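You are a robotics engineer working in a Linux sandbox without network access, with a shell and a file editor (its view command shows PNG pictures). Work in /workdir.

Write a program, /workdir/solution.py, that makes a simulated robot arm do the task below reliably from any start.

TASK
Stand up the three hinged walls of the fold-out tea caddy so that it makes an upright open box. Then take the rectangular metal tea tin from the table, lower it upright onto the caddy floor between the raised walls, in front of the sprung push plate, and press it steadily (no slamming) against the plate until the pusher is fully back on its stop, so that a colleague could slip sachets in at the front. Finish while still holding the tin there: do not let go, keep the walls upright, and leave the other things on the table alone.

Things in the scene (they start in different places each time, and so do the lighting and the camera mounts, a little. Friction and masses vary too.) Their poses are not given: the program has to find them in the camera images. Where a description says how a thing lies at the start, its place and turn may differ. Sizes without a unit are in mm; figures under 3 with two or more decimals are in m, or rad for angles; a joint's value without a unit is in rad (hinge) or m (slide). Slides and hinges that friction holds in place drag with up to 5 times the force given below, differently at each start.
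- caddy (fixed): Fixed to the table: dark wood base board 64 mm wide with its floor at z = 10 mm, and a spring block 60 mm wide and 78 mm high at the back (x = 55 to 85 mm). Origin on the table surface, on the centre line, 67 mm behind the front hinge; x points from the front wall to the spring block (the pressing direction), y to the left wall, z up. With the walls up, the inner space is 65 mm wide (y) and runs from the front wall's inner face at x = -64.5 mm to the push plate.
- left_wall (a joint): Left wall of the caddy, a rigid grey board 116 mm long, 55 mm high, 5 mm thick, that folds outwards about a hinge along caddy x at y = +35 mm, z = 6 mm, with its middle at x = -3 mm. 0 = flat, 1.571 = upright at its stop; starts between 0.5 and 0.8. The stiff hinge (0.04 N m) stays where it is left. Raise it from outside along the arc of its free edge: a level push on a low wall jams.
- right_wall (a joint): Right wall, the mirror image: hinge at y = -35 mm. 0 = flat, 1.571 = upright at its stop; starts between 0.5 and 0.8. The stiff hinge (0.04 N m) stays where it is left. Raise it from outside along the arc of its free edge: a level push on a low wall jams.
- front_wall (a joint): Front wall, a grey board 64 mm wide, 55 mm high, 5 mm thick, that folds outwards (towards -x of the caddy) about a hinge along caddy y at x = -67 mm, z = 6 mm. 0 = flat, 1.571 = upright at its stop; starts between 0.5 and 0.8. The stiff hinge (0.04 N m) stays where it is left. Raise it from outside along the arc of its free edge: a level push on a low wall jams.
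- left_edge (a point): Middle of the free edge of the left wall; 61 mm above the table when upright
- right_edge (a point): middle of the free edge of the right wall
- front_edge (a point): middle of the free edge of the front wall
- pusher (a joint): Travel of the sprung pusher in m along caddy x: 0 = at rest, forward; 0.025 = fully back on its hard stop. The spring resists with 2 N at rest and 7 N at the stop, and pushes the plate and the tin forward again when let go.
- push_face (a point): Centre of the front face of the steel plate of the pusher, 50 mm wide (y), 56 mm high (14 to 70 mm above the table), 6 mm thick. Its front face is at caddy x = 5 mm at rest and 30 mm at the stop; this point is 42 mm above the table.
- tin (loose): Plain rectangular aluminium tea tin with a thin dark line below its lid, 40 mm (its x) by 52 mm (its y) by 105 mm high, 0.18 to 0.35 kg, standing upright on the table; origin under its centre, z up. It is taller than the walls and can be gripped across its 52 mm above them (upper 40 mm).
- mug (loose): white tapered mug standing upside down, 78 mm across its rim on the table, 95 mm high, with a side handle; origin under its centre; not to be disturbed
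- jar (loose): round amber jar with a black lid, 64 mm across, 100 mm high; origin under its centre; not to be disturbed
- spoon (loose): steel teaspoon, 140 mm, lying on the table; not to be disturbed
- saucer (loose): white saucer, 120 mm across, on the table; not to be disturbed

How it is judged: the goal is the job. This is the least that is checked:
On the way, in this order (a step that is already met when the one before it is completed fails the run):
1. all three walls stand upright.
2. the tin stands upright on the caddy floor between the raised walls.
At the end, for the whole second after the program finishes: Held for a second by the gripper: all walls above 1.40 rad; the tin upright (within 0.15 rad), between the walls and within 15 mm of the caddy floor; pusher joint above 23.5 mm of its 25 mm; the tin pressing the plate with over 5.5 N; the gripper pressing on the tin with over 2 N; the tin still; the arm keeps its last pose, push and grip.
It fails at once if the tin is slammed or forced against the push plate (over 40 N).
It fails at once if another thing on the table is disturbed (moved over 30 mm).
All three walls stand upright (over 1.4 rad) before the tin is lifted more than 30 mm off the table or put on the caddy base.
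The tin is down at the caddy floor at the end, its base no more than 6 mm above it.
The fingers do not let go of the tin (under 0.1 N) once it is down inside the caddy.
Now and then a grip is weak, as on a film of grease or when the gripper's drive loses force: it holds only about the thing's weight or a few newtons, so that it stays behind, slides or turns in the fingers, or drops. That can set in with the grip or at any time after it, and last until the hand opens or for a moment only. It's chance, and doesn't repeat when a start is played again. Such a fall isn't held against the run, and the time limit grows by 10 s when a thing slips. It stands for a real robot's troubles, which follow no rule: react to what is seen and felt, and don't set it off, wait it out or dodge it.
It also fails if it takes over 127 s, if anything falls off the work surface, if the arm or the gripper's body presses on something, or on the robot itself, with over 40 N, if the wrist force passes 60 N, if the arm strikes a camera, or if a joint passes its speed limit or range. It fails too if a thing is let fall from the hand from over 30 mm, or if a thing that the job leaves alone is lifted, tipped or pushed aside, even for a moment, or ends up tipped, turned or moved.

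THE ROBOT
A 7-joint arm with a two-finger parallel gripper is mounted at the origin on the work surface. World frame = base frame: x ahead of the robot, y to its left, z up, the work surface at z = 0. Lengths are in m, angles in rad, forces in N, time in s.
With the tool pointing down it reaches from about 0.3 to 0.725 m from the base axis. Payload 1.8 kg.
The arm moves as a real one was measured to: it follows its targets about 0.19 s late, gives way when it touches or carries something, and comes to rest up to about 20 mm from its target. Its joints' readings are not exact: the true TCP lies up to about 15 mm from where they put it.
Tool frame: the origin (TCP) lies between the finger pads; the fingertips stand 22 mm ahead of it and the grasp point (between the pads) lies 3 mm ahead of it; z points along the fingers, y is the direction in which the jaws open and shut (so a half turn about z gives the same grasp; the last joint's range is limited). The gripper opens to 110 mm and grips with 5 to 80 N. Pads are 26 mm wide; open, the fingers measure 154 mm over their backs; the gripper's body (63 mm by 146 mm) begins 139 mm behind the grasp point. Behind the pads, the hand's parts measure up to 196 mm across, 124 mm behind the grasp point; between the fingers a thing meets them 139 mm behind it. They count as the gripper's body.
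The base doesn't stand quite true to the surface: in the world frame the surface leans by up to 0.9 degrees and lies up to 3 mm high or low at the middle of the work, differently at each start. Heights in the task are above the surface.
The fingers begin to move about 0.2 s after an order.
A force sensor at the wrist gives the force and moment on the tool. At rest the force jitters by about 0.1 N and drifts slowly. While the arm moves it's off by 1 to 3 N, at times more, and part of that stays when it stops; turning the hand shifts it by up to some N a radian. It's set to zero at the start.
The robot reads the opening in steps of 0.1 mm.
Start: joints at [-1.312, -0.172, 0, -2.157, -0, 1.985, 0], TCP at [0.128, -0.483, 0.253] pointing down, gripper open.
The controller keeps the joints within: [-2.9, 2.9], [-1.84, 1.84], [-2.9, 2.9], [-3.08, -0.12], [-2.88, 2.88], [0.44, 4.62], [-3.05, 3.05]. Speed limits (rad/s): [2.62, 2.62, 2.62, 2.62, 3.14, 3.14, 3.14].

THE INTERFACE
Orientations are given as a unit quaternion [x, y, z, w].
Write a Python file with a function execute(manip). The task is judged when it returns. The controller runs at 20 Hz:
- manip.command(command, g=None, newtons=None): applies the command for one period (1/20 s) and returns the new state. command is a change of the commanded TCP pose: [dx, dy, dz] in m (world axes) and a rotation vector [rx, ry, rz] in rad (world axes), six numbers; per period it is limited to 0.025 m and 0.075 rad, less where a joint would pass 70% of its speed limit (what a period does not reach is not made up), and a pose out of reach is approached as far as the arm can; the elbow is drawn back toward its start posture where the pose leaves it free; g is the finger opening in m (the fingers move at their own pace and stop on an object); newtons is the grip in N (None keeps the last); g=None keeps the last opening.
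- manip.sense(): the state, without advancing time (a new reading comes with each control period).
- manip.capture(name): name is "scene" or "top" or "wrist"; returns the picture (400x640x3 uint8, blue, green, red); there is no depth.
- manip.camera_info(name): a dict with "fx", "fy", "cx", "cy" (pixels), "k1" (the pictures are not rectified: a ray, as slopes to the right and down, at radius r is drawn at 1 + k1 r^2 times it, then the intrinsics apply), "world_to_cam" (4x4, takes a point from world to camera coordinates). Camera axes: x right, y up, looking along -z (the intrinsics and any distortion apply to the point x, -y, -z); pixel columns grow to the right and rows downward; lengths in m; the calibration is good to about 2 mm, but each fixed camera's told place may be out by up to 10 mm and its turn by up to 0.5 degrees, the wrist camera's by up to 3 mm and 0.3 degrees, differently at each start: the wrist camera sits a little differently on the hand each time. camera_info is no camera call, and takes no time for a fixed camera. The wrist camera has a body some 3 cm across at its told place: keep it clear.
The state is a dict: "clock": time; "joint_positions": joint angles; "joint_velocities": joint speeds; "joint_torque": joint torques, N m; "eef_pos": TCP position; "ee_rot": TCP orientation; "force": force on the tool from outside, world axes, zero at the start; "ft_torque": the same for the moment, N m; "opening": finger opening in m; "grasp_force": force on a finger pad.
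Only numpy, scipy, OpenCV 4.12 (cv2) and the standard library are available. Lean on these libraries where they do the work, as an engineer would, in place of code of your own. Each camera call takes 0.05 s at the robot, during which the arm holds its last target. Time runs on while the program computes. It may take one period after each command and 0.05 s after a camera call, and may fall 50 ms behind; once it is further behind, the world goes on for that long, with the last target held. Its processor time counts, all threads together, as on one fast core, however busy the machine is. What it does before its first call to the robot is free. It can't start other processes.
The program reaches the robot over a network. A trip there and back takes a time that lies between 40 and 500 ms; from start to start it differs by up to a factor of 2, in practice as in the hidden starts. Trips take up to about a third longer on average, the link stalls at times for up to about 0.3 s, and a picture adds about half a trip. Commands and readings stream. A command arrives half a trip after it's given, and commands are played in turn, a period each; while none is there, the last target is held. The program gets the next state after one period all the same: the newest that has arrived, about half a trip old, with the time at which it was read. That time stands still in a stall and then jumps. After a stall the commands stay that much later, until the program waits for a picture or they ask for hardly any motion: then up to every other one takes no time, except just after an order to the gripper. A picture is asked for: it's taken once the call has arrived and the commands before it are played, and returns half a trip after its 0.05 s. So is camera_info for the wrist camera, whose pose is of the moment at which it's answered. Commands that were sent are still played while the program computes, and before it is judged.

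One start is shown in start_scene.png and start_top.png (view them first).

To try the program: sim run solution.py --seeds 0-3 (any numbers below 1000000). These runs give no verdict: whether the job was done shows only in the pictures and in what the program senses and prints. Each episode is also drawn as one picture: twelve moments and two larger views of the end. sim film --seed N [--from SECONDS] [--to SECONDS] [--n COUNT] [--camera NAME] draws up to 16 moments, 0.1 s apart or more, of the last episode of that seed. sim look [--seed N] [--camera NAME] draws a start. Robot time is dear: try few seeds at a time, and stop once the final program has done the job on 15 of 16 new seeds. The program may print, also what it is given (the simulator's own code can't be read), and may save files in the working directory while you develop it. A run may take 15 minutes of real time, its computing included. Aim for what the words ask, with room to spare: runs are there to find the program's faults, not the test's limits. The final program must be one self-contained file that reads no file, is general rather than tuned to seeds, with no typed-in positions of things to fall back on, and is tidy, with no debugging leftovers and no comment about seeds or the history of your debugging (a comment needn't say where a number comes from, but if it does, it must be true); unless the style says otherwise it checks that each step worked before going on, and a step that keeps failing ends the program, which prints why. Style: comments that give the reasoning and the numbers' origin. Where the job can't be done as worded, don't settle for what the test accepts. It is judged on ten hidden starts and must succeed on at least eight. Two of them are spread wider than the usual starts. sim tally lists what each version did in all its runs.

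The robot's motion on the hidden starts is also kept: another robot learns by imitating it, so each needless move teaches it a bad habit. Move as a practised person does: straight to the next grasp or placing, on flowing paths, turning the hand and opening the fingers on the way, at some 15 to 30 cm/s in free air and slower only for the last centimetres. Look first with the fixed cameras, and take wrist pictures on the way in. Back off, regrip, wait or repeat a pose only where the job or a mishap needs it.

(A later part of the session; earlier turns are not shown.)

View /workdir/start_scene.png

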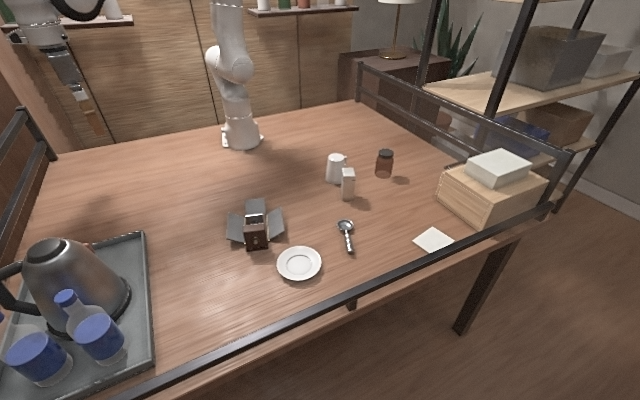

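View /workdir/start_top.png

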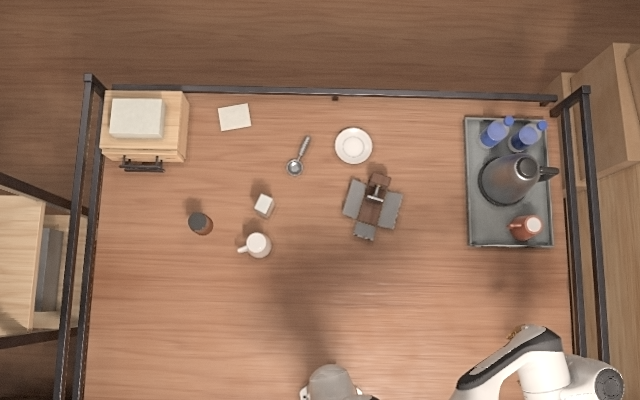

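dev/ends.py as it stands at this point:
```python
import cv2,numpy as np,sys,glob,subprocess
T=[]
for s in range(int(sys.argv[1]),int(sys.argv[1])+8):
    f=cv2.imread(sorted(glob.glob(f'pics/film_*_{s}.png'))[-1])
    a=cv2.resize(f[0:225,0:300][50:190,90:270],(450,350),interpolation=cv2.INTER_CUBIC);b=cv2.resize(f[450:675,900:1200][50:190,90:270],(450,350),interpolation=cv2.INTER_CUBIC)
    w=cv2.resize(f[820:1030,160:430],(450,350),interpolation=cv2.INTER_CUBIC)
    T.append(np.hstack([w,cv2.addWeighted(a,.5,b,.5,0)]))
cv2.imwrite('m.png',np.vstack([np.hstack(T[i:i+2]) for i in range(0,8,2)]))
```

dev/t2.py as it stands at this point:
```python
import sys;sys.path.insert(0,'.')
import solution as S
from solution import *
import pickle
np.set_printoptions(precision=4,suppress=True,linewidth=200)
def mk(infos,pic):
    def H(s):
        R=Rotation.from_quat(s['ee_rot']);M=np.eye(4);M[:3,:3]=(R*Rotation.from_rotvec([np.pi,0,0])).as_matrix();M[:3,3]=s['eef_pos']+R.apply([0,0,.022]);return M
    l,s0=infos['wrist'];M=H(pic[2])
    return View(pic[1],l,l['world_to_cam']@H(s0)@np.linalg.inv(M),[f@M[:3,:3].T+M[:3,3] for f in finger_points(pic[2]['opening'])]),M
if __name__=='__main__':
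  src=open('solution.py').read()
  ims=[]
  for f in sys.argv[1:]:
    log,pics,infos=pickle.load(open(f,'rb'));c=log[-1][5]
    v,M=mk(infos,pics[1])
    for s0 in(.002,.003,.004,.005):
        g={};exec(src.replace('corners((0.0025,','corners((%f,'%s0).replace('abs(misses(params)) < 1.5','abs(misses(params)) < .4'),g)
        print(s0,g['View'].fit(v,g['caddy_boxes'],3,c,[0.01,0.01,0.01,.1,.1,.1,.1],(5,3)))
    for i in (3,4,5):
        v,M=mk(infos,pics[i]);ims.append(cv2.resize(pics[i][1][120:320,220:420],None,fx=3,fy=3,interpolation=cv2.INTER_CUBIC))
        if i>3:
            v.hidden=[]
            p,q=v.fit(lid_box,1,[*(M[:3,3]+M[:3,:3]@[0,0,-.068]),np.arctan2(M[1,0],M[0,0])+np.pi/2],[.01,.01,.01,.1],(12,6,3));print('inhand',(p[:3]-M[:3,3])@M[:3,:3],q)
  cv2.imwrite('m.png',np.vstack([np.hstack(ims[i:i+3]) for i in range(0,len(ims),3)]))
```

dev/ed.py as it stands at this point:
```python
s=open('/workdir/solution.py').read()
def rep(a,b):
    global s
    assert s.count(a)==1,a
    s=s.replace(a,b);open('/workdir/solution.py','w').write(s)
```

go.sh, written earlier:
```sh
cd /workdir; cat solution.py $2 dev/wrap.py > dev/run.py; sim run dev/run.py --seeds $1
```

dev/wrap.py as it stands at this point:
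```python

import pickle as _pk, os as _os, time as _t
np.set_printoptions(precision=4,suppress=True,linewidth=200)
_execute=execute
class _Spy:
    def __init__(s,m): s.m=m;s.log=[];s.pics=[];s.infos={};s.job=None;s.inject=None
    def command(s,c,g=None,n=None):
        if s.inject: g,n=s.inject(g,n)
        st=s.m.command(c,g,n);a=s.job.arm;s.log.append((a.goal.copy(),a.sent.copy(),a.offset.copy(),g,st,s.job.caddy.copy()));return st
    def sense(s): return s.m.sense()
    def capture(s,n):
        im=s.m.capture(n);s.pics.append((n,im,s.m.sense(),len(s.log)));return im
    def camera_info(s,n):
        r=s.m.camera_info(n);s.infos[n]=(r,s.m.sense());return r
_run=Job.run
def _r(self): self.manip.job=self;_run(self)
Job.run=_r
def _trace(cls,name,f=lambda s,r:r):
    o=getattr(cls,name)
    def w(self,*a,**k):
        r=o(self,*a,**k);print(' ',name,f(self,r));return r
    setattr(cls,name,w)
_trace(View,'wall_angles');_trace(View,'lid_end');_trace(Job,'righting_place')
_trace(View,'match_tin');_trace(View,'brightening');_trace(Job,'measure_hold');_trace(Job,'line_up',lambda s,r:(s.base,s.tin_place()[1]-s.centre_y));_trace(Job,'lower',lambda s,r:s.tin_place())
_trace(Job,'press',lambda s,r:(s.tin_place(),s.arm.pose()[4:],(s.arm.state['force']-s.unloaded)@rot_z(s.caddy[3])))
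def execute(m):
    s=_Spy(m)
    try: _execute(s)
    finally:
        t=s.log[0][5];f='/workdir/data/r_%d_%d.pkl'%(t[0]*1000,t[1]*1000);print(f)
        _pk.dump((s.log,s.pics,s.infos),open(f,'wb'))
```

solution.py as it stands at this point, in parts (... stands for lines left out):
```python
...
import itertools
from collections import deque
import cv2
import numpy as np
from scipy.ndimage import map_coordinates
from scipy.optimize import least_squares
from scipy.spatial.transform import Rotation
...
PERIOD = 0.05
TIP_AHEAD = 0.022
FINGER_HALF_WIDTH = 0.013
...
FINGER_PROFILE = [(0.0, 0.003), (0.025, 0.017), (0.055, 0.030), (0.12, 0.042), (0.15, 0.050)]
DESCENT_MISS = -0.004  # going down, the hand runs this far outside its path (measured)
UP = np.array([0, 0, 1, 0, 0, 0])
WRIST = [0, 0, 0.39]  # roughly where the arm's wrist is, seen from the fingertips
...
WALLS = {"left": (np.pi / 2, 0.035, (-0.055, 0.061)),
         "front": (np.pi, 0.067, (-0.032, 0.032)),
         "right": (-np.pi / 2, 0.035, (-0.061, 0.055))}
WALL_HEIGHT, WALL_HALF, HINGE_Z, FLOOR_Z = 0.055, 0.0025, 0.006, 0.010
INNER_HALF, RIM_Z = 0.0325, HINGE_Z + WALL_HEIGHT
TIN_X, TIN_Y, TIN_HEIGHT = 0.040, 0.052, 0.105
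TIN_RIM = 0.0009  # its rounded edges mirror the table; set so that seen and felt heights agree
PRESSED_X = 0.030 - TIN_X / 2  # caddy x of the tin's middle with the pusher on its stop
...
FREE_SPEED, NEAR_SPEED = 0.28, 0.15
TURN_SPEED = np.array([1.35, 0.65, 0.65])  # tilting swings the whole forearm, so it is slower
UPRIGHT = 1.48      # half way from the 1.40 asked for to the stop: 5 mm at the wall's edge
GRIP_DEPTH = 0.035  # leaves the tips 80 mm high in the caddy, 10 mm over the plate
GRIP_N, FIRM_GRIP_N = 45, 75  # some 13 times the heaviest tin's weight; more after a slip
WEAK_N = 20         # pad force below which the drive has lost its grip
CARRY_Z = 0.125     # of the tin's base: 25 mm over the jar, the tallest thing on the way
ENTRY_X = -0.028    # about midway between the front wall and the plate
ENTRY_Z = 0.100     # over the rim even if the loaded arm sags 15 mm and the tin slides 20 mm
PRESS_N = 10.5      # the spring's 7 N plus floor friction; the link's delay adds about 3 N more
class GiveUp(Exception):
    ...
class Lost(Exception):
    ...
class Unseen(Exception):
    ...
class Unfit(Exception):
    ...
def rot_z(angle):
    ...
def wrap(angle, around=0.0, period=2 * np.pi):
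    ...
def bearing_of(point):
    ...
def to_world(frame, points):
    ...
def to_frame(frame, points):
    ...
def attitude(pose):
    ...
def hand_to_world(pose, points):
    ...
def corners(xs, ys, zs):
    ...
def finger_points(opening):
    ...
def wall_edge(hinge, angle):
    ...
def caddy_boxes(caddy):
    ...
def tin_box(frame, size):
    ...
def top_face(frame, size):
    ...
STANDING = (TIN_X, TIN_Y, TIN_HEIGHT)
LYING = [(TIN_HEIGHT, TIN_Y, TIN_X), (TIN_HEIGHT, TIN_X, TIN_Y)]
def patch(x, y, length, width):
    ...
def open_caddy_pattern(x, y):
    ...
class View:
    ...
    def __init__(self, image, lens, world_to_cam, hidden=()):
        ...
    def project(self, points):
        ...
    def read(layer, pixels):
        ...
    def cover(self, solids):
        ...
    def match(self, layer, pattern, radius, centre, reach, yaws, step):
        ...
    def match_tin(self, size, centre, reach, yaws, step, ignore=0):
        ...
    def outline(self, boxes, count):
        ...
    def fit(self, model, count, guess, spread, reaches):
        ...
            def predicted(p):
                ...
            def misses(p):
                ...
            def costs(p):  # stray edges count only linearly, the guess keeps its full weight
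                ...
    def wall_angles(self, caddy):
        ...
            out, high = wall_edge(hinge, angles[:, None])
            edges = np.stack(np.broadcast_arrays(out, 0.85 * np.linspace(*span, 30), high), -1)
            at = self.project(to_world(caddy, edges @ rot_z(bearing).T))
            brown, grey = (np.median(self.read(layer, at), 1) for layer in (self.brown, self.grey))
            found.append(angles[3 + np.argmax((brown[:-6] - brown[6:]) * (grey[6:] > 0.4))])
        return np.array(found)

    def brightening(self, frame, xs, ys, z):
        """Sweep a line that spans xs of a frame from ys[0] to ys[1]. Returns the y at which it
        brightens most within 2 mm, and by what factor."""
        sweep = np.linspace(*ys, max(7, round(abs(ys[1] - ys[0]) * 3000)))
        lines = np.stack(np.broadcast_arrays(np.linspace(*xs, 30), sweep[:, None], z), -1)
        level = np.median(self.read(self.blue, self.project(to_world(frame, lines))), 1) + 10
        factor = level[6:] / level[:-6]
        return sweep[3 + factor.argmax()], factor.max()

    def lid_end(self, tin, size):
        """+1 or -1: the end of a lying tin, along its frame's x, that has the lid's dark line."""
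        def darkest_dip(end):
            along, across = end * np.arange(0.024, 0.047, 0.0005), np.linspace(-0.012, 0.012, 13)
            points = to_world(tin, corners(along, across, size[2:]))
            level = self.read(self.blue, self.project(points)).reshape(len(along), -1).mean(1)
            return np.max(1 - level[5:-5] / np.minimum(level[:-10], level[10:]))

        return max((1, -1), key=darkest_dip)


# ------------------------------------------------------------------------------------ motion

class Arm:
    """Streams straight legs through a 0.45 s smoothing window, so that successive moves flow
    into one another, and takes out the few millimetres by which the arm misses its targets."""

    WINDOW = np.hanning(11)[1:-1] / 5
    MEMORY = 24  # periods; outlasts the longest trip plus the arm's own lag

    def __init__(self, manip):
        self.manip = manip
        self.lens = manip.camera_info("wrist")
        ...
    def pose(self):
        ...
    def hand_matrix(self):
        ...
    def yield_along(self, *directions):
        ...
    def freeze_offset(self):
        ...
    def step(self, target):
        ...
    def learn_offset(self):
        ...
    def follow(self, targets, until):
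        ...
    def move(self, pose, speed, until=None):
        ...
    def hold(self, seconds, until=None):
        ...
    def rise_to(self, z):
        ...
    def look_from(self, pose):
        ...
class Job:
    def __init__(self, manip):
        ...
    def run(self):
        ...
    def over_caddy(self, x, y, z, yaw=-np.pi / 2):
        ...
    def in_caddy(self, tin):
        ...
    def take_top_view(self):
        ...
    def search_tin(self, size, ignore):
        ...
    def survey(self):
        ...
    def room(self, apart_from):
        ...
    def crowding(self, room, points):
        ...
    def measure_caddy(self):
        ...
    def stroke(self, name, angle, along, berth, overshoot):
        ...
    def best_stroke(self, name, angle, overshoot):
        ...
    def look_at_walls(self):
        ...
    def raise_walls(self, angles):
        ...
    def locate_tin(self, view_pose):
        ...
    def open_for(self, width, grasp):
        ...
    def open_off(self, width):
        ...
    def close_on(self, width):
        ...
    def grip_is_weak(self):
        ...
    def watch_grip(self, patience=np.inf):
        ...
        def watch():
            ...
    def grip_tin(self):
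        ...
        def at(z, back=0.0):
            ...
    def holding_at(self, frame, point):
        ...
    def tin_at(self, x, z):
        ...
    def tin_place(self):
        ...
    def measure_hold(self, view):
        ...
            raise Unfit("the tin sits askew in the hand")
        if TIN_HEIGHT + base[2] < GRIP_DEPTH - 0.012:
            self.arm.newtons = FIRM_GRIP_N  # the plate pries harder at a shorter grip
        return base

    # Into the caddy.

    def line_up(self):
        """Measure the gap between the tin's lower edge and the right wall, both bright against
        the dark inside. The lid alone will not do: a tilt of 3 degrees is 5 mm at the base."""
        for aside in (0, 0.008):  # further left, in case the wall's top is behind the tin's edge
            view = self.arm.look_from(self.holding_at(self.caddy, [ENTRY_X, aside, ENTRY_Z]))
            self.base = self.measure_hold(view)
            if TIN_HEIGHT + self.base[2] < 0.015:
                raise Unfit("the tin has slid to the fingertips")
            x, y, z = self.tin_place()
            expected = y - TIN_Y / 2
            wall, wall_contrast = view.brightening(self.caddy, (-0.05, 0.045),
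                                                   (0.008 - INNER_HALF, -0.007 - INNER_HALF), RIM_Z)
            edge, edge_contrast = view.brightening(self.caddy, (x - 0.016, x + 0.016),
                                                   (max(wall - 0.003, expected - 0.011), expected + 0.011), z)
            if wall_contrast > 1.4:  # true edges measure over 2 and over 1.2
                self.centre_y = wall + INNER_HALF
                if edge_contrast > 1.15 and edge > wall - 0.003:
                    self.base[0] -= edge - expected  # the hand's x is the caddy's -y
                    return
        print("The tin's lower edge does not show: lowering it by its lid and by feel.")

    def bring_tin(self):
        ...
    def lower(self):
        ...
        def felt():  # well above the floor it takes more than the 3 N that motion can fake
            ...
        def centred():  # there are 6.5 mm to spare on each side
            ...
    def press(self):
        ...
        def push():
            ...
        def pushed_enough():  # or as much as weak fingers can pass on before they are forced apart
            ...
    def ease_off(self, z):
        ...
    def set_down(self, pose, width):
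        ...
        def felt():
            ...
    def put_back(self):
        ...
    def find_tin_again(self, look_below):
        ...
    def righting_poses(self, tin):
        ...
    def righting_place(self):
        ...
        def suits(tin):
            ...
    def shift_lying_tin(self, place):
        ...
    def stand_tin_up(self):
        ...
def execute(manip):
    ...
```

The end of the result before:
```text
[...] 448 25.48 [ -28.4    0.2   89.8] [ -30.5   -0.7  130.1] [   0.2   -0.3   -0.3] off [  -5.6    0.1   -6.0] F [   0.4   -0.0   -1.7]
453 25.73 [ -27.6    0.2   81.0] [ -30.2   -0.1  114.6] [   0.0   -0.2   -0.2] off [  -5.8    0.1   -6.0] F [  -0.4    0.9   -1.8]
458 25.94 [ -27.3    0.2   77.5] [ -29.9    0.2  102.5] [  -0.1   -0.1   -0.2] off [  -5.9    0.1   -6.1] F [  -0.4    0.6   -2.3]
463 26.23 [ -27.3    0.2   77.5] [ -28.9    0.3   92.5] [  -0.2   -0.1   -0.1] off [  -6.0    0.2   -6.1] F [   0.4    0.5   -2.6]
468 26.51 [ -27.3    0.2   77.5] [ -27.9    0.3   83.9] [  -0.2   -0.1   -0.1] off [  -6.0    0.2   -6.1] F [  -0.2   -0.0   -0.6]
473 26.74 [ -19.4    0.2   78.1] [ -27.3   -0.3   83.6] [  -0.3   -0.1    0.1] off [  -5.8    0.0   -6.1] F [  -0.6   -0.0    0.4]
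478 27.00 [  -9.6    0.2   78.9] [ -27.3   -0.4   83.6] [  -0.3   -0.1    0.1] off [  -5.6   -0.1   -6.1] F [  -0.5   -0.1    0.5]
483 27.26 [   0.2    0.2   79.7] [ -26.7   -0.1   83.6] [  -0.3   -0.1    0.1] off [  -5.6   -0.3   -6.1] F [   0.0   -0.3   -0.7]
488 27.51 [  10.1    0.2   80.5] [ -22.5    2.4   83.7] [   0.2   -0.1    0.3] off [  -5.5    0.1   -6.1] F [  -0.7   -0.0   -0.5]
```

```bash
cd /workdir && md5sum solution.py && sim run solution.py --seeds 2000-2007 && python3 dev/ends.py 2000
```

View /workdir/m.png

```text
33fc481c14bb556a746114c8428a0391  solution.py
seed 2000: ran (36.94 s, 0.05 s of it while the program computed)
  peaks (forces smoothed over 0.04 s; joint_speed as a share of its limit): {'wrist_N': 14.61, 'joint_speed': 0.51}
  printed:
    The tin's lower edge does not show: lowering it by its lid and by feel.
    Done: holding the tin against the pusher's stop with 14.0 N.
seed 2001: ran (37.12 s, 0.05 s of it while the program computed)
  peaks (forces smoothed over 0.04 s; joint_speed as a share of its limit): {'wrist_N': 14.81, 'joint_speed': 0.51}
  printed:
    Recovering: the tin has slipped out of the fingers
    Done: holding the tin against the pusher's stop with 13.9 N.
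seed 2002: ran (33.69 s, 0.05 s of it while the program computed)
  peaks (forces smoothed over 0.04 s; joint_speed as a share of its limit): {'wrist_N': 14.63, 'joint_speed': 0.48}
  printed:
    Done: holding the tin against the pusher's stop with 14.1 N.
seed 2003: ran (33.84 s, 0.05 s of it while the program computed)
  peaks (forces smoothed over 0.04 s; joint_speed as a share of its limit): {'wrist_N': 14.15, 'joint_speed': 0.5}
  printed:
    Done: holding the tin against the pusher's stop with 13.8 N.
seed 2004: ran (36.4 s, 0.06 s of it while the program computed)
  peaks (forces smoothed over 0.04 s; joint_speed as a share of its limit): {'wrist_N': 14.25, 'joint_speed': 0.51}
  printed:
    Done: holding the tin against the pusher's stop with 14.3 N.
seed 2005: ran (32.85 s)
  peaks (forces smoothed over 0.04 s; joint_speed as a share of its limit): {'wrist_N': 12.99, 'joint_speed': 0.49}
  printed:
    Done: holding the tin against the pusher's stop with 12.9 N.
seed 2006: ran (32.47 s)
  peaks (forces smoothed over 0.04 s; joint_speed as a share of its limit): {'wrist_N': 14.64, 'joint_speed': 0.49}
  printed:
    Done: holding the tin against the pusher's stop with 13.8 N.
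seed 2007: ran (33.12 s, 0.05 s of it while the program computed)
  peaks (forces smoothed over 0.04 s; joint_speed as a share of its limit): {'wrist_N': 15.19, 'joint_speed': 0.5}
  printed:
    Done: holding the tin against the pusher's stop with 13.5 N.
seed 2000 drawn, picture: /workdir/pics/film_56_2000.png
seed 2001 drawn, picture: /workdir/pics/film_56_2001.png
seed 2002 drawn, picture: /workdir/pics/film_56_2002.png
seed 2003 drawn, picture: /workdir/pics/film_56_2003.png
seed 2004 drawn, picture: /workdir/pics/film_56_2004.png
seed 2005 drawn, picture: /workdir/pics/film_56_2005.png
seed 2006 drawn, picture: /workdir/pics/film_56_2006.png
seed 2007 drawn, picture: /workdir/pics/film_56_2007.png
8 run
```

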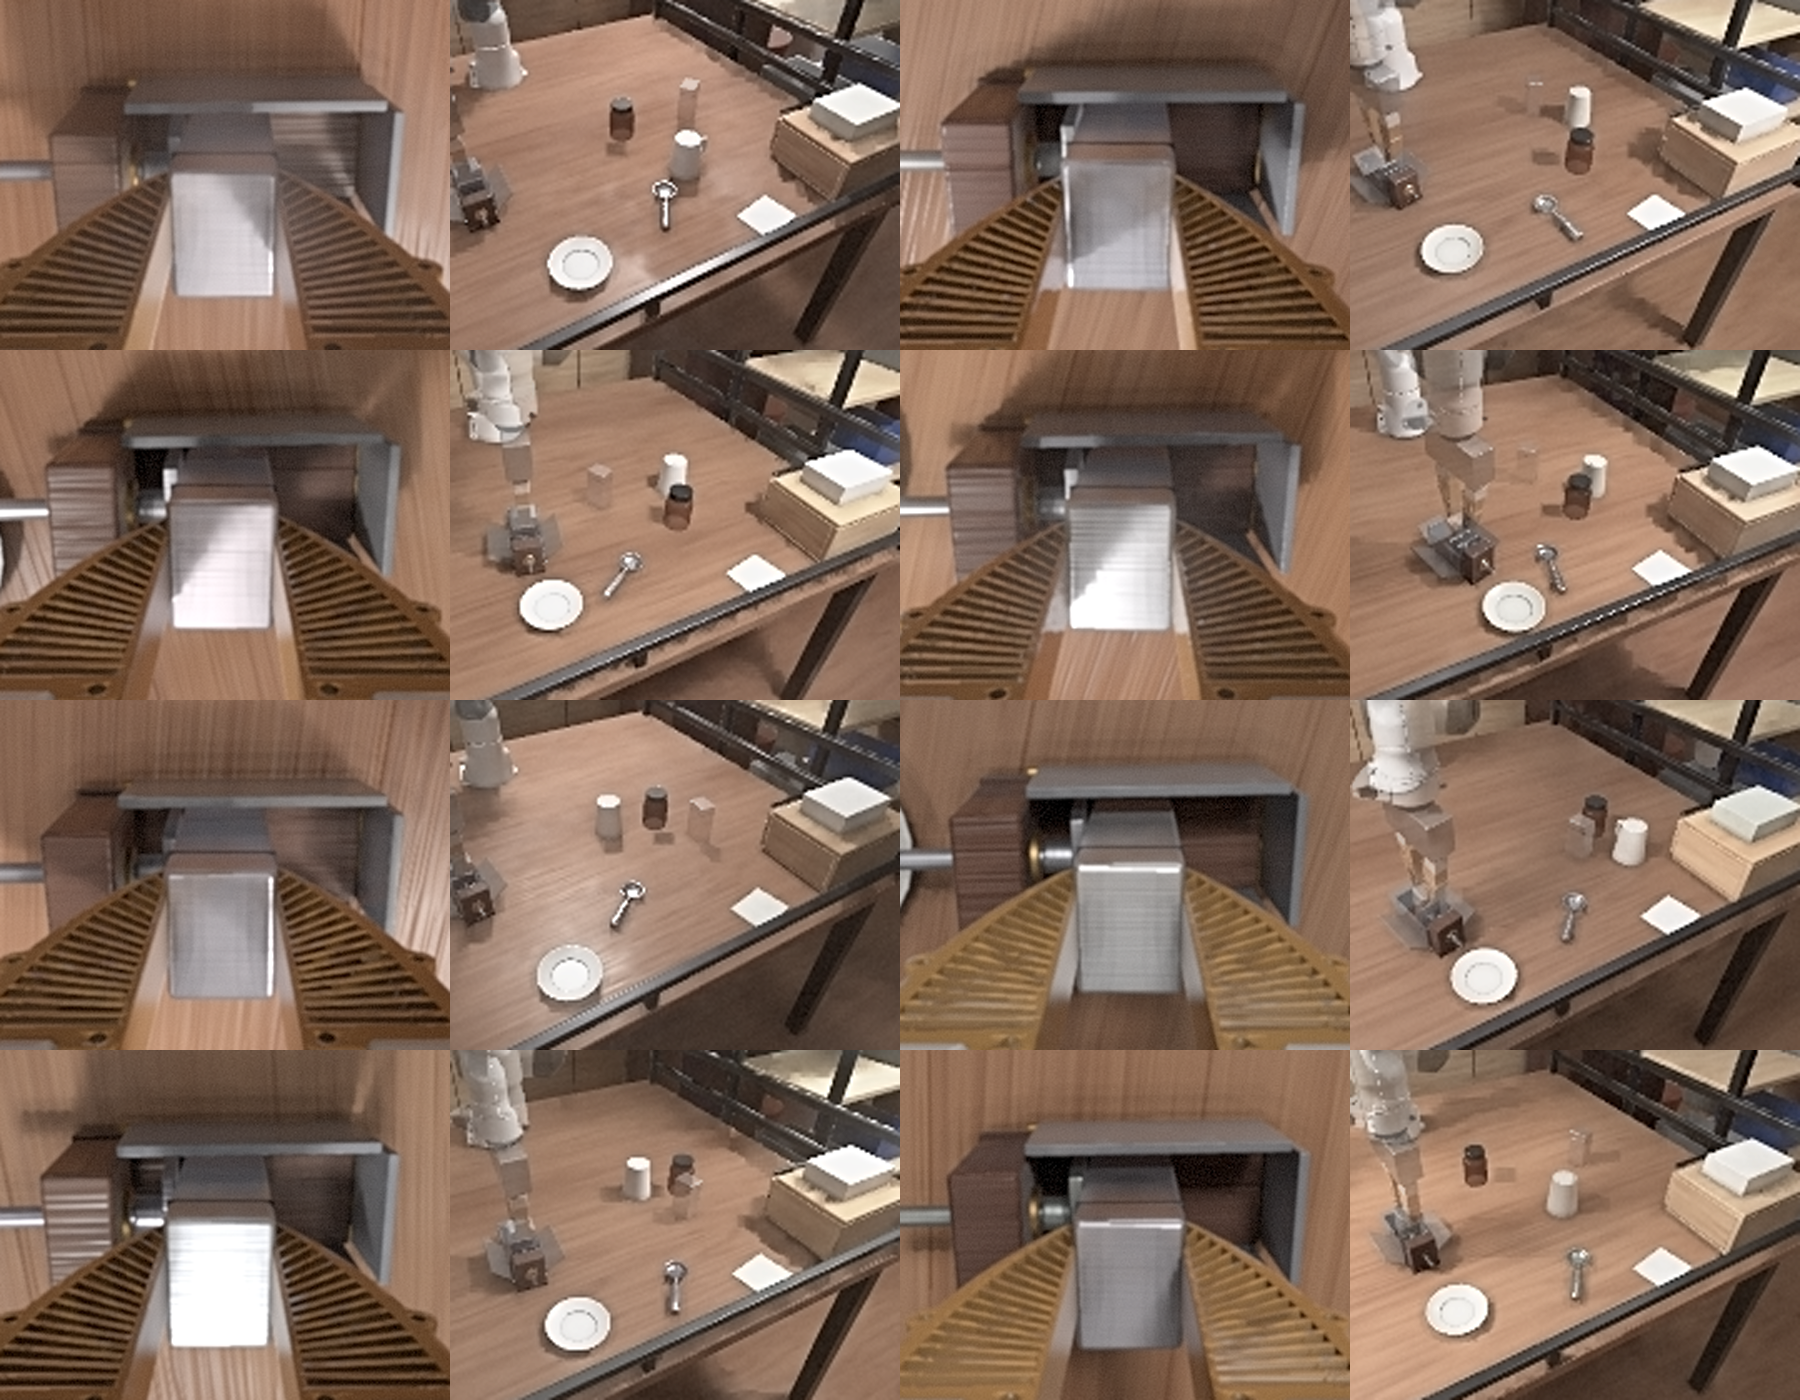

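```bash
cd /workdir && sim film --seed 2001 --from 18 --to 30 --n 16; sim film --seed 2000 --from 24 --to 31 --n 8 --camera wrist
```

```text
picture: /workdir/pics/part_3_2001.png
picture: /workdir/pics/part_4_2000.png
```

View /workdir/pics/part_3_2001.png

View /workdir/pics/part_4_2000.png

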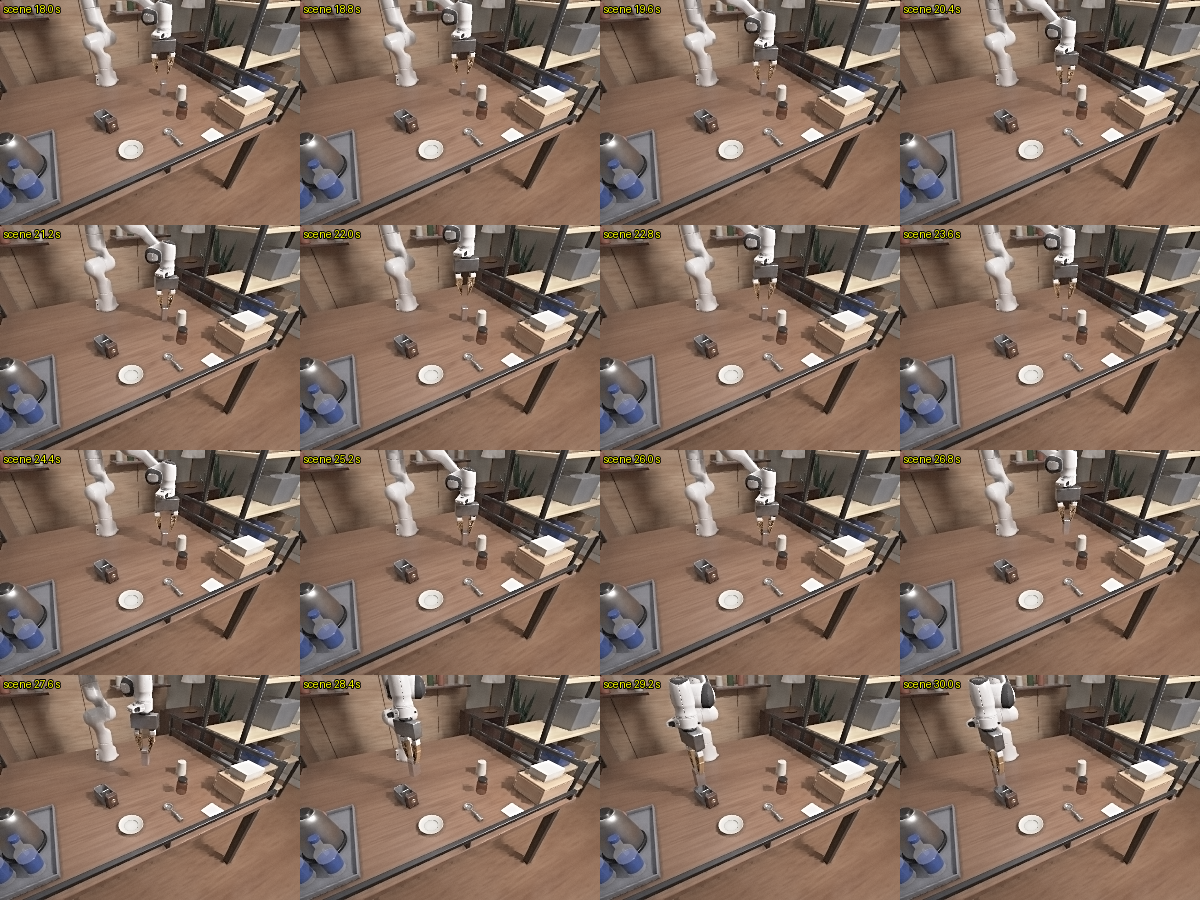

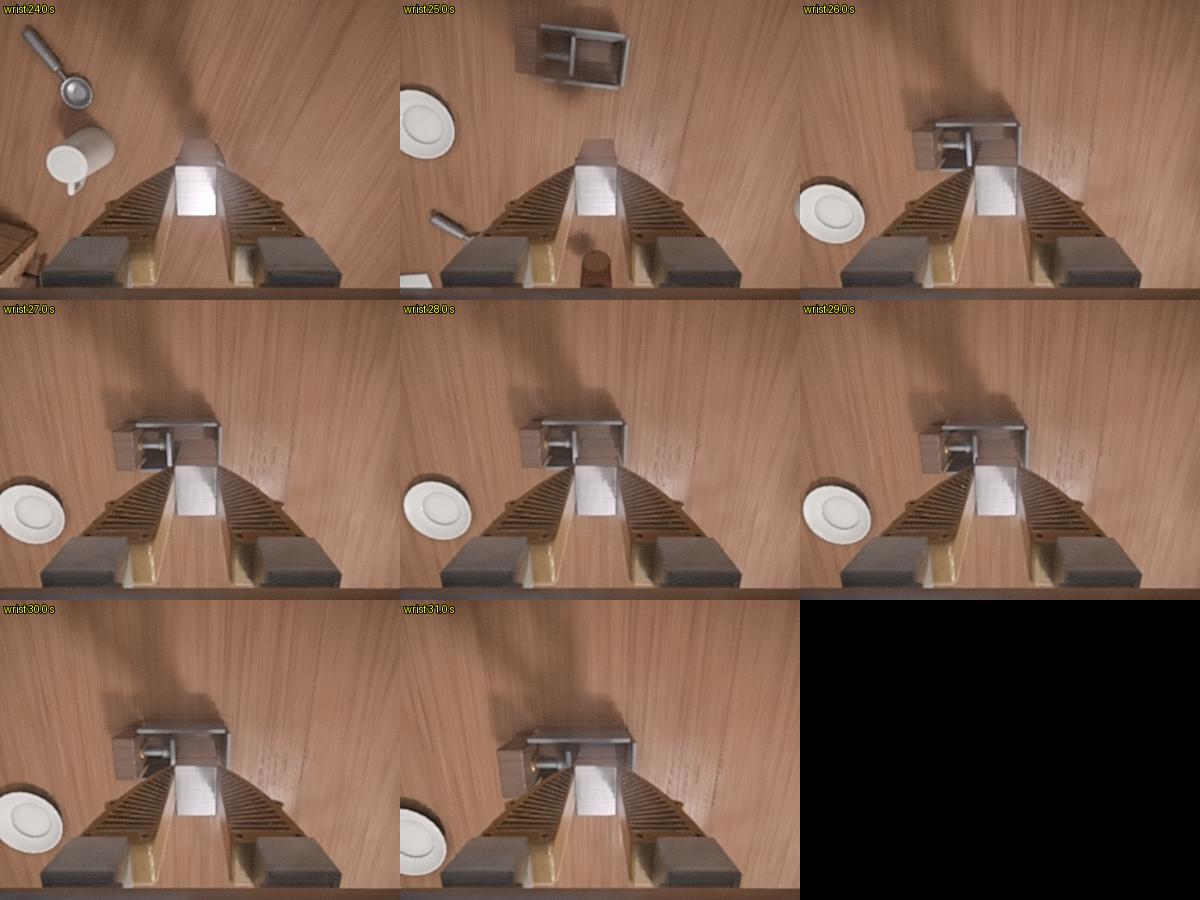

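```bash
cd /workdir && sh dev/go.sh 2000,2004 | grep -v match_tin; cat > dev/p6.py <<'E'
import sys,glob;sys.path.insert(0,'.');sys.path.insert(0,'dev')
from t2 import *
ims=[]
for f in sorted(glob.glob('data/r_*')):
  log,pics,infos=pickle.load(open(f,'rb'));c=log[-1][5].copy()
  for p in pics[4:]:
    v,M=mk(infos,p);v.hidden=[]
    W=lambda p:np.asarray(p)@M[:3,:3].T+M[:3,3]
    base,q=v.fit(lambda p:W(top_face(np.r_[p,np.pi/2],STANDING)),1,[0,0,-.07],[.01,.01,.01],(10,5,3))
    x,y,z=to_frame(c,W(base));ys=y-.026+np.arange(-.014,.0141,.001)
    at=v.project(to_world(c,np.stack(np.broadcast_arrays(x+np.linspace(-.016,.016,30),ys[:,None],z),-1)))
    print(f,round(y*1e3,1));
    for L in (v.blue,v.brown): print('  ',np.median(v.read(L,at),1).round().astype(int))
    x0,y0,k=250,120,4
    im=cv2.resize(p[1][y0:y0+120,x0:x0+120],None,fx=k,fy=k,interpolation=cv2.INTER_CUBIC)
    for q in (v.project(W(tin_box(np.r_[base,np.pi/2],STANDING)))-[x0,y0]+.5)*k-.5: cv2.circle(im,tuple(q.round().astype(int)),2,(0,0,255),-1)
    ims.append(im)
ims+=[ims[0]*0]*(-len(ims)%4)
cv2.imwrite('m.png',np.vstack([np.hstack(ims[i:i+4]) for i in range(0,len(ims),4)]))
E
python3 dev/p6.py
```

View /workdir/m.png

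```text
seed 2000: ran (38.49 s, 0.13 s of it while the program computed)
  peaks (forces smoothed over 0.04 s; joint_speed as a share of its limit): {'wrist_N': 14.47, 'joint_speed': 0.51}
  printed:
      wall_angles [1.55 1.56 1.59]
      measure_hold [-0.0072  0.0004 -0.0858]
      brightening (np.float64(-0.032), np.float32(1.3396655))
      brightening (np.float64(-0.027773954402599853), np.float32(1.0237441))
      measure_hold [-0.007   0.0006 -0.0858]
      brightening (np.float64(-0.03302272727272727), np.float32(1.3334403))
      brightening (np.float64(-0.02974956480991147), np.float32(1.039797))
    The tin's lower edge does not show: lowering it by its lid and by feel.
      line_up (array([-0.007 ,  0.0006, -0.0858]), np.float64(0.00488120442085776))
      lower [-0.0254  0.0012  0.0047]
    Done: holding the tin against the pusher's stop with 14.1 N.
      press (array([0.006 , 0.0025, 0.0054]), array([ 0.0155, -0.039 ]), array([-14.1359,   1.1582,   5.1604]))
    /workdir/data/r_533_-207.pkl
seed 2004: ran (35.02 s, 0.12 s of it while the program computed)
  peaks (forces smoothed over 0.04 s; joint_speed as a share of its limit): {'wrist_N': 14.56, 'joint_speed': 0.51}
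  printed:
      wall_angles [1.57 1.55 1.51]
      measure_hold [-0.003   0.0014 -0.0729]
      brightening (np.float64(-0.03643181818181818), np.float32(2.114452))
      brightening (np.float64(-0.01754925061308424), np.float32(1.1592213))
      line_up (array([-0.0001,  0.0014, -0.0729]), np.float64(0.012383618017283658))
      lower [-0.0261 -0.0046  0.0075]
    Done: holding the tin against the pusher's stop with 13.8 N.
      press (array([ 0.0053, -0.0013,  0.008 ]), array([ 0.0149, -0.0342]), array([-13.7697,  -0.21  ,   6.7698]))
    /workdir/data/r_518_-207.pkl
seed 2000 drawn, picture: /workdir/pics/film_58_2000.png
seed 2004 drawn, picture: /workdir/pics/film_58_2004.png
2 run
data/r_518_-207.pkl 11.3
   [70 68 66 68 68 68 69 68 67 68 69 75 79 84 85 85 84 85 83 83 82 80 79 79 79 77 76 75 75]
   [31 31 31 31 31 32 32 31 30 29 27 23 18 14 12 11 12 13 15 16 18 21 23 25 27 28 29 30 31]
data/r_527_-193.pkl 1.2
   [98 56 21 15 16 21 22 22 23 20 30 63 84 87 85 83 82 81 79 79 78 78 78 79 78 77 77 76 77]
   [ 2  4  7  9 11 12 13 13 14 16 19 22 25 27 29 31 32 33 34 35 36 37 37 38 39 39 39 40 40]
data/r_533_-207.pkl 7.8
   [89 88 85 87 87 89 89 90 87 83 83 84 84 84 84 84 84 86 86 86 87 87 88 88 89 90 90 91 92]
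   [29 29 29 29 29 29 28 28 28 29 29 29 30 30 31 32 32 33 34 34 35 35 35 35 35 35 35 34 34]
data/r_533_-207.pkl 4.6
   [86 88 89 85 85 86 88 89 86 81 78 79 80 80 81 82 82 83 83 84 85 85 86 87 88 88 88 90 90]
   [28 29 29 29 29 29 29 30 31 32 33 34 35 35 35 35 35 36 36 36 36 36 36 36 36 36 36 36 36]
data/r_591_-228.pkl 6.3
   [25 28 31 29 31 33 32 32 32 33 36 35 35 34 36 34 32 33 46 66 72 71 72 74 77 77 80 81 83]
   [17 18 18 19 19 19 20 20 20 20 21 20 20 20 20 20 21 22 25 27 29 30 30 30 31 31 31 32 32]
data/r_599_-253.pkl 14.5
   [35 37 41 41 38 34 31 31 29 28 28 47 71 84 83 80 78 77 75 75 72 70 67 66 66 66 65 65 65]
   [24 24 24 23 23 23 23 22 21 20 18 15 13 12 11 12 13 15 17 20 22 24 26 28 29 30 31 32 33]
data/r_691_-172.pkl 5.4
   [44 39 40 38 35 34 35 35 35 40 42 43 48 40 36 51 67 71 68 69 67 66 65 64 62 63 63 62 62]
   [15 17 18 18 18 18 18 17 17 16 16 16 15 15 15 15 16 17 19 21 22 24 26 28 29 31 32 33 34]
```

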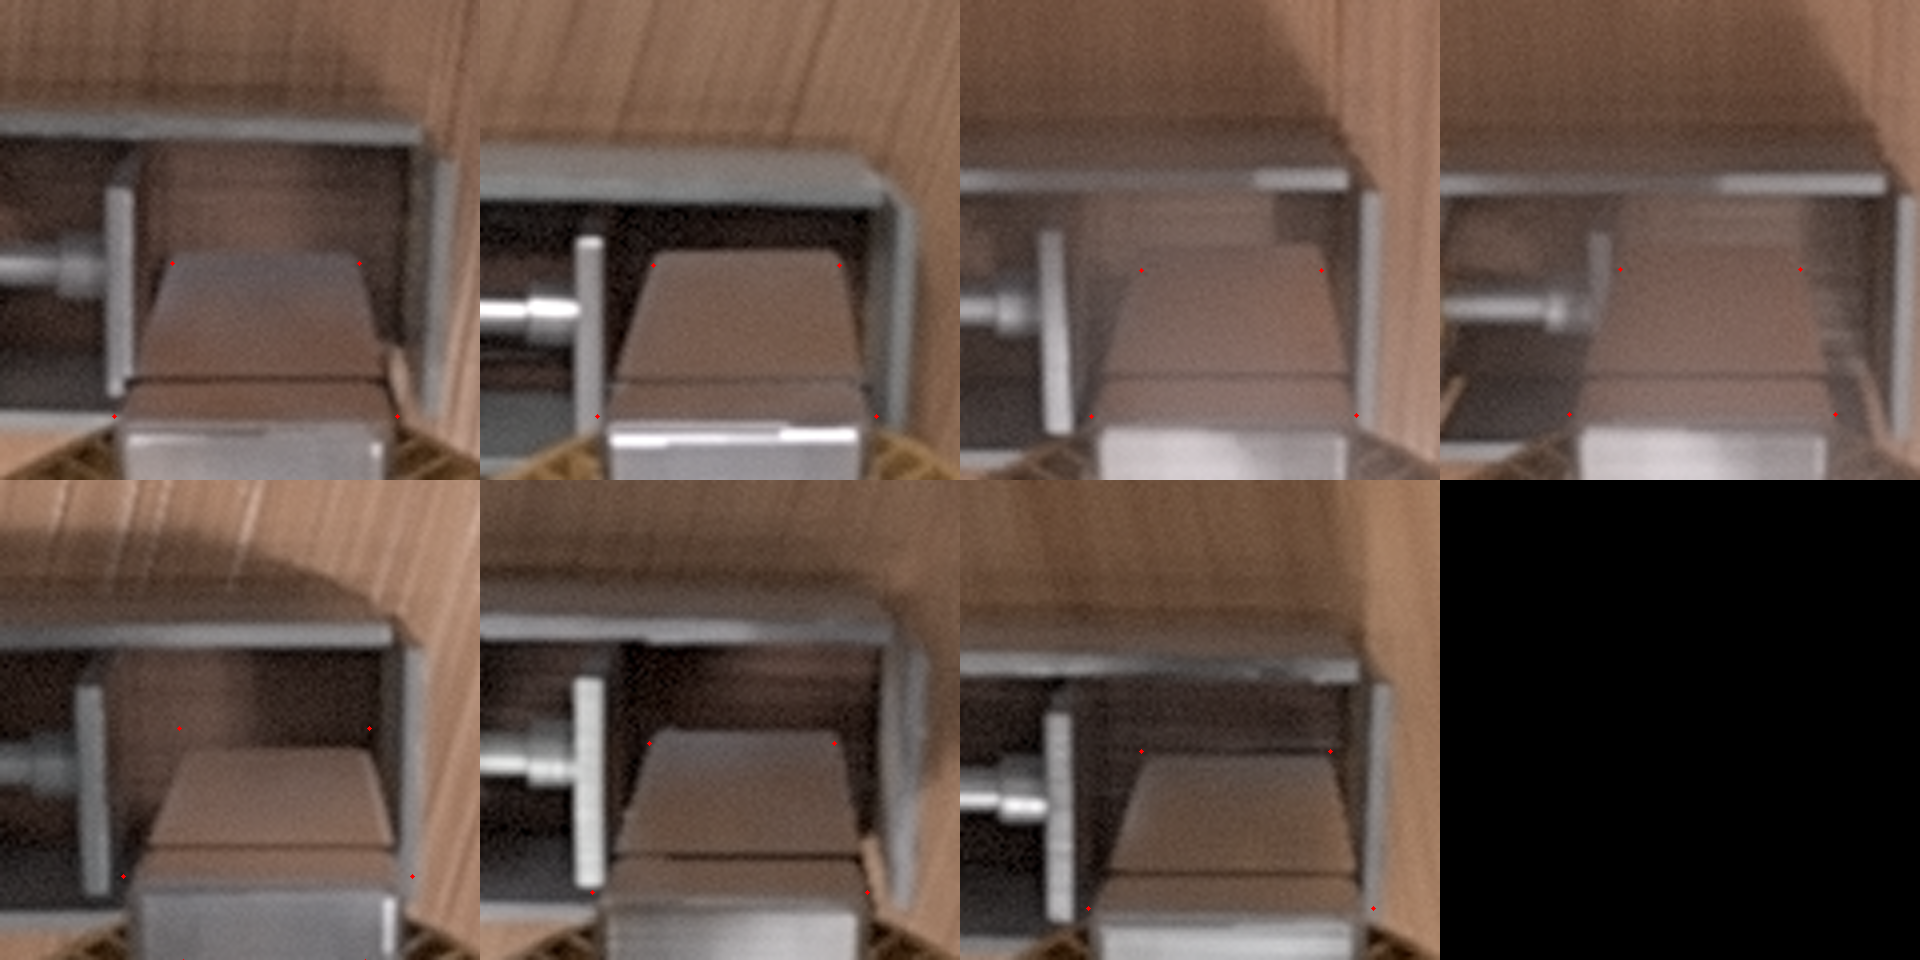

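```bash
cd /workdir && cat > dev/edge2.py <<'E'
import sys,glob;sys.path.insert(0,'.');sys.path.insert(0,'dev')
from t2 import *
for f in sorted(glob.glob('data/r_*')):
  log,pics,infos=pickle.load(open(f,'rb'));c=log[-1][5].copy()
  for p in pics[4:]:
    v,M=mk(infos,p);v.hidden=[]
    W=lambda p:np.asarray(p)@M[:3,:3].T+M[:3,3]
    base,q=v.fit(lambda p:W(top_face(np.r_[p,np.pi/2],STANDING)),1,[0,0,-.07],[.01,.01,.01],(10,5,3))
    x,y,z=to_frame(c,W(base))
    def ev(xs,ys,z,n):
        sweep=np.linspace(*ys,round(abs(ys[1]-ys[0])*3000))
        at=v.project(to_world(c,np.stack(np.broadcast_arrays(np.linspace(*xs,48),sweep[:,None],z),-1)))
        L=np.log(v.read(v.blue,at).reshape(len(sweep),n,-1).mean(2)+10)
        r=abs(L[6:]-L[:-6]).mean(1);k=r.argmax();r2=r.copy();r2[max(0,k-8):k+9]=0
        return sweep[3+k],r[k],r2.max()
    w=v.brightening(c,(-.05,.045),(.008-.0325,-.007-.0325),.061)[0]
    print(f,'wall %.1f z %.0f'%(w*1e3,z*1e3),end=' | ')
    for n,h in((1,.016),(4,.018),(6,.019)):
        e=ev((x-h,x+h),(max(w,y-.037),y-.015),z,n);print('%.1f %.3f %.3f'%((e[0]-y+.026)*1e3,*e[1:]),end=' | ')
    print()
E
python3 dev/edge2.py
```

```text
data/r_518_-207.pkl wall -36.4 z 92 | -2.5 0.146 0.034 | -2.5 0.161 0.032 | -2.5 0.163 0.042 | 
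data/r_527_-193.pkl wall -32.0 z 92 | -3.5 1.048 0.051 | -3.5 1.051 0.050 | -3.5 1.052 0.047 | 
data/r_533_-207.pkl wall -32.0 z 82 | -10.0 0.028 0.024 | -5.6 0.117 0.029 | -5.6 0.116 0.028 | 
data/r_533_-207.pkl wall -33.0 z 96 | -5.2 0.083 0.038 | -5.2 0.083 0.035 | -5.2 0.079 0.035 | 
data/r_591_-228.pkl wall -31.3 z 94 | 3.9 0.495 0.078 | 3.9 0.555 0.095 | 3.9 0.555 0.092 | 
data/r_599_-253.pkl wall -29.3 z 85 | -2.9 0.793 0.166 | -2.9 0.801 0.156 | -2.9 0.802 0.149 | 
data/r_691_-172.pkl wall -31.0 z 93 | 0.8 0.500 0.156 | 0.8 0.495 0.150 | 0.8 0.489 0.149 |
```

```bash
cd /workdir && cat > dev/ed9.py <<'E'
from ed import *
import ed
a=ed.s.index('    def brightening(');b=ed.s.index('    def lid_end(')
rep(ed.s[a:b],'''    def brightening(self, frame, xs, ys, z):
        """Sweep a line that spans xs of a frame from ys[0] to ys[1], in thirds of a millimetre.
        Returns the ys, and at each the relative brightening over 2 mm of the line's four quarters."""
        sweep = np.linspace(*ys, max(7, round(abs(ys[1] - ys[0]) * 3000)))
        lines = np.stack(np.broadcast_arrays(np.linspace(*xs, 48), sweep[:, None], z), -1)
        level = self.read(self.blue, self.project(to_world(frame, lines)))
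        level = np.log(level.reshape(len(sweep), 4, -1).mean(2) + 10)
        return sweep[3:-3], level[6:] - level[:-6]

    def right_rim(self, caddy):
        """Caddy y of the right wall's inner top edge, where the dark inside turns bright."""
        ys, steps = self.brightening(caddy, (-0.05, 0.045), (0.008 - INNER_HALF, -0.007 - INNER_HALF), RIM_Z)
        return ys[steps.mean(1).argmax()]

    def lower_edge(self, caddy, base, rim):
        """Caddy y of the right lower edge of a tin held over the caddy with its base near base,
        or None if it does not show. A glossy floor can be the brighter of the two sides."""
        x, y, z = base - [0, TIN_Y / 2, 0]
        _, eye_y, eye_z = to_frame(caddy, np.linalg.inv(self.world_to_cam)[:3, 3])
        clear_of_rim = eye_y + (rim + 0.0025 - eye_y) * (eye_z - z) / (eye_z - RIM_Z)
        start = max(clear_of_rim, y - 0.011)
        ys, steps = self.brightening(caddy, (x - 0.018, x + 0.018), (start, max(start, y + 0.011)), z)
        contrast = abs(steps).mean(1)
        # The faintest true edge measured 0.08; a peak at the very start is the rim's blur.
        return ys[contrast.argmax()] if contrast.max() > 0.06 and contrast.argmax() > 0 else None

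''')
a=ed.s.index('        """Measure the gap between');b=ed.s.index('        for aside in')
rep(ed.s[a:b],'''        """Measure the gap between the tin's lower edge and the right wall in one picture.
        The lid alone will not do: the tin can hang 3 degrees askew, which is 5 mm at its base."""
''')
a=ed.s.index('            x, y, z = self.tin_place()\n');b=ed.s.index('        print("The tin\'s lower edge')
rep(ed.s[a:b],'''            place, rim = self.tin_place(), view.right_rim(self.caddy)
            self.centre_y = rim + INNER_HALF
            edge = view.lower_edge(self.caddy, place, rim)
            if edge is not None:
                self.base[0] -= edge + TIN_Y / 2 - place[1]  # the hand's x is the caddy's -y
                return
''')
E
cd dev && python3 ed9.py; cd ..; sed -i "s/_trace(View,'brightening')/_trace(View,'right_rim');_trace(View,'lower_edge')/" dev/wrap.py
cat > dev/edge3.py <<'E'
import sys,glob;sys.path.insert(0,'.');sys.path.insert(0,'dev')
from t2 import *
for f in sorted(glob.glob('data/r_*')):
  log,pics,infos=pickle.load(open(f,'rb'));c=log[-1][5].copy()
  for p in pics[4:]:
    v,M=mk(infos,p);v.hidden=[]
    W=lambda p:np.asarray(p)@M[:3,:3].T+M[:3,3]
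    base,q=v.fit(lambda p:W(top_face(np.r_[p,np.pi/2],STANDING)),1,[0,0,-.07],[.01,.01,.01],(10,5,3))
    b=to_frame(c,W(base));r=v.right_rim(c)
    print(f,round(r*1e3,1),[None if (e:=v.lower_edge(c,b+[dx,dy,0],r)) is None else round(1e3*(e+.026-b[1]),1) for dx,dy in((0,0),(.003,.003),(-.003,-.003),(0,-.04))])
E
python3 dev/edge3.py; grep -n -A20 "def line_up" solution.py; awk 'length>120' solution.py
```

```text
data/r_518_-207.pkl -36.8 [np.float64(-2.5), np.float64(-2.6), np.float64(-2.5), None]
data/r_527_-193.pkl -32.0 [np.float64(-3.4), np.float64(-3.3), np.float64(-3.4), None]
data/r_533_-207.pkl -32.7 [np.float64(-5.6), np.float64(-5.6), np.float64(-5.5), None]
data/r_533_-207.pkl -33.0 [np.float64(-5.2), np.float64(-5.3), np.float64(-5.2), None]
data/r_591_-228.pkl -31.3 [np.float64(3.9), np.float64(3.8), np.float64(3.9), None]
data/r_599_-253.pkl -28.9 [np.float64(-2.9), np.float64(-2.9), np.float64(-3.2), None]
data/r_691_-172.pkl -30.3 [np.float64(0.8), np.float64(1.1), np.float64(0.9), None]
698:    def line_up(self):
699-        """Measure the gap between the tin's lower edge and the right wall in one picture.
700-        The lid alone will not do: the tin can hang 3 degrees askew, which is 5 mm at its base."""
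701-        for aside in (0, 0.008):  # further left, in case the wall's top is behind the tin's edge
702-            view = self.arm.look_from(self.holding_at(self.caddy, [ENTRY_X, aside, ENTRY_Z]))
703-            self.base = self.measure_hold(view)
704-            if TIN_HEIGHT + self.base[2] < 0.015:
705-                raise Unfit("the tin has slid to the fingertips")
706-            place, rim = self.tin_place(), view.right_rim(self.caddy)
707-            self.centre_y = rim + INNER_HALF
708-            edge = view.lower_edge(self.caddy, place, rim)
709-            if edge is not None:
710-                self.base[0] -= edge + TIN_Y / 2 - place[1]  # the hand's x is the caddy's -y
711-                return
712-        print("The tin's lower edge does not show: lowering it by its lid and by feel.")
713-
714-    def bring_tin(self):
715-        """Lift the tin, carry it over and lower it; if that goes wrong, put it back."""
716-        arm = self.arm
717-        try:
718-            self.watch_grip(patience=1.0)
```

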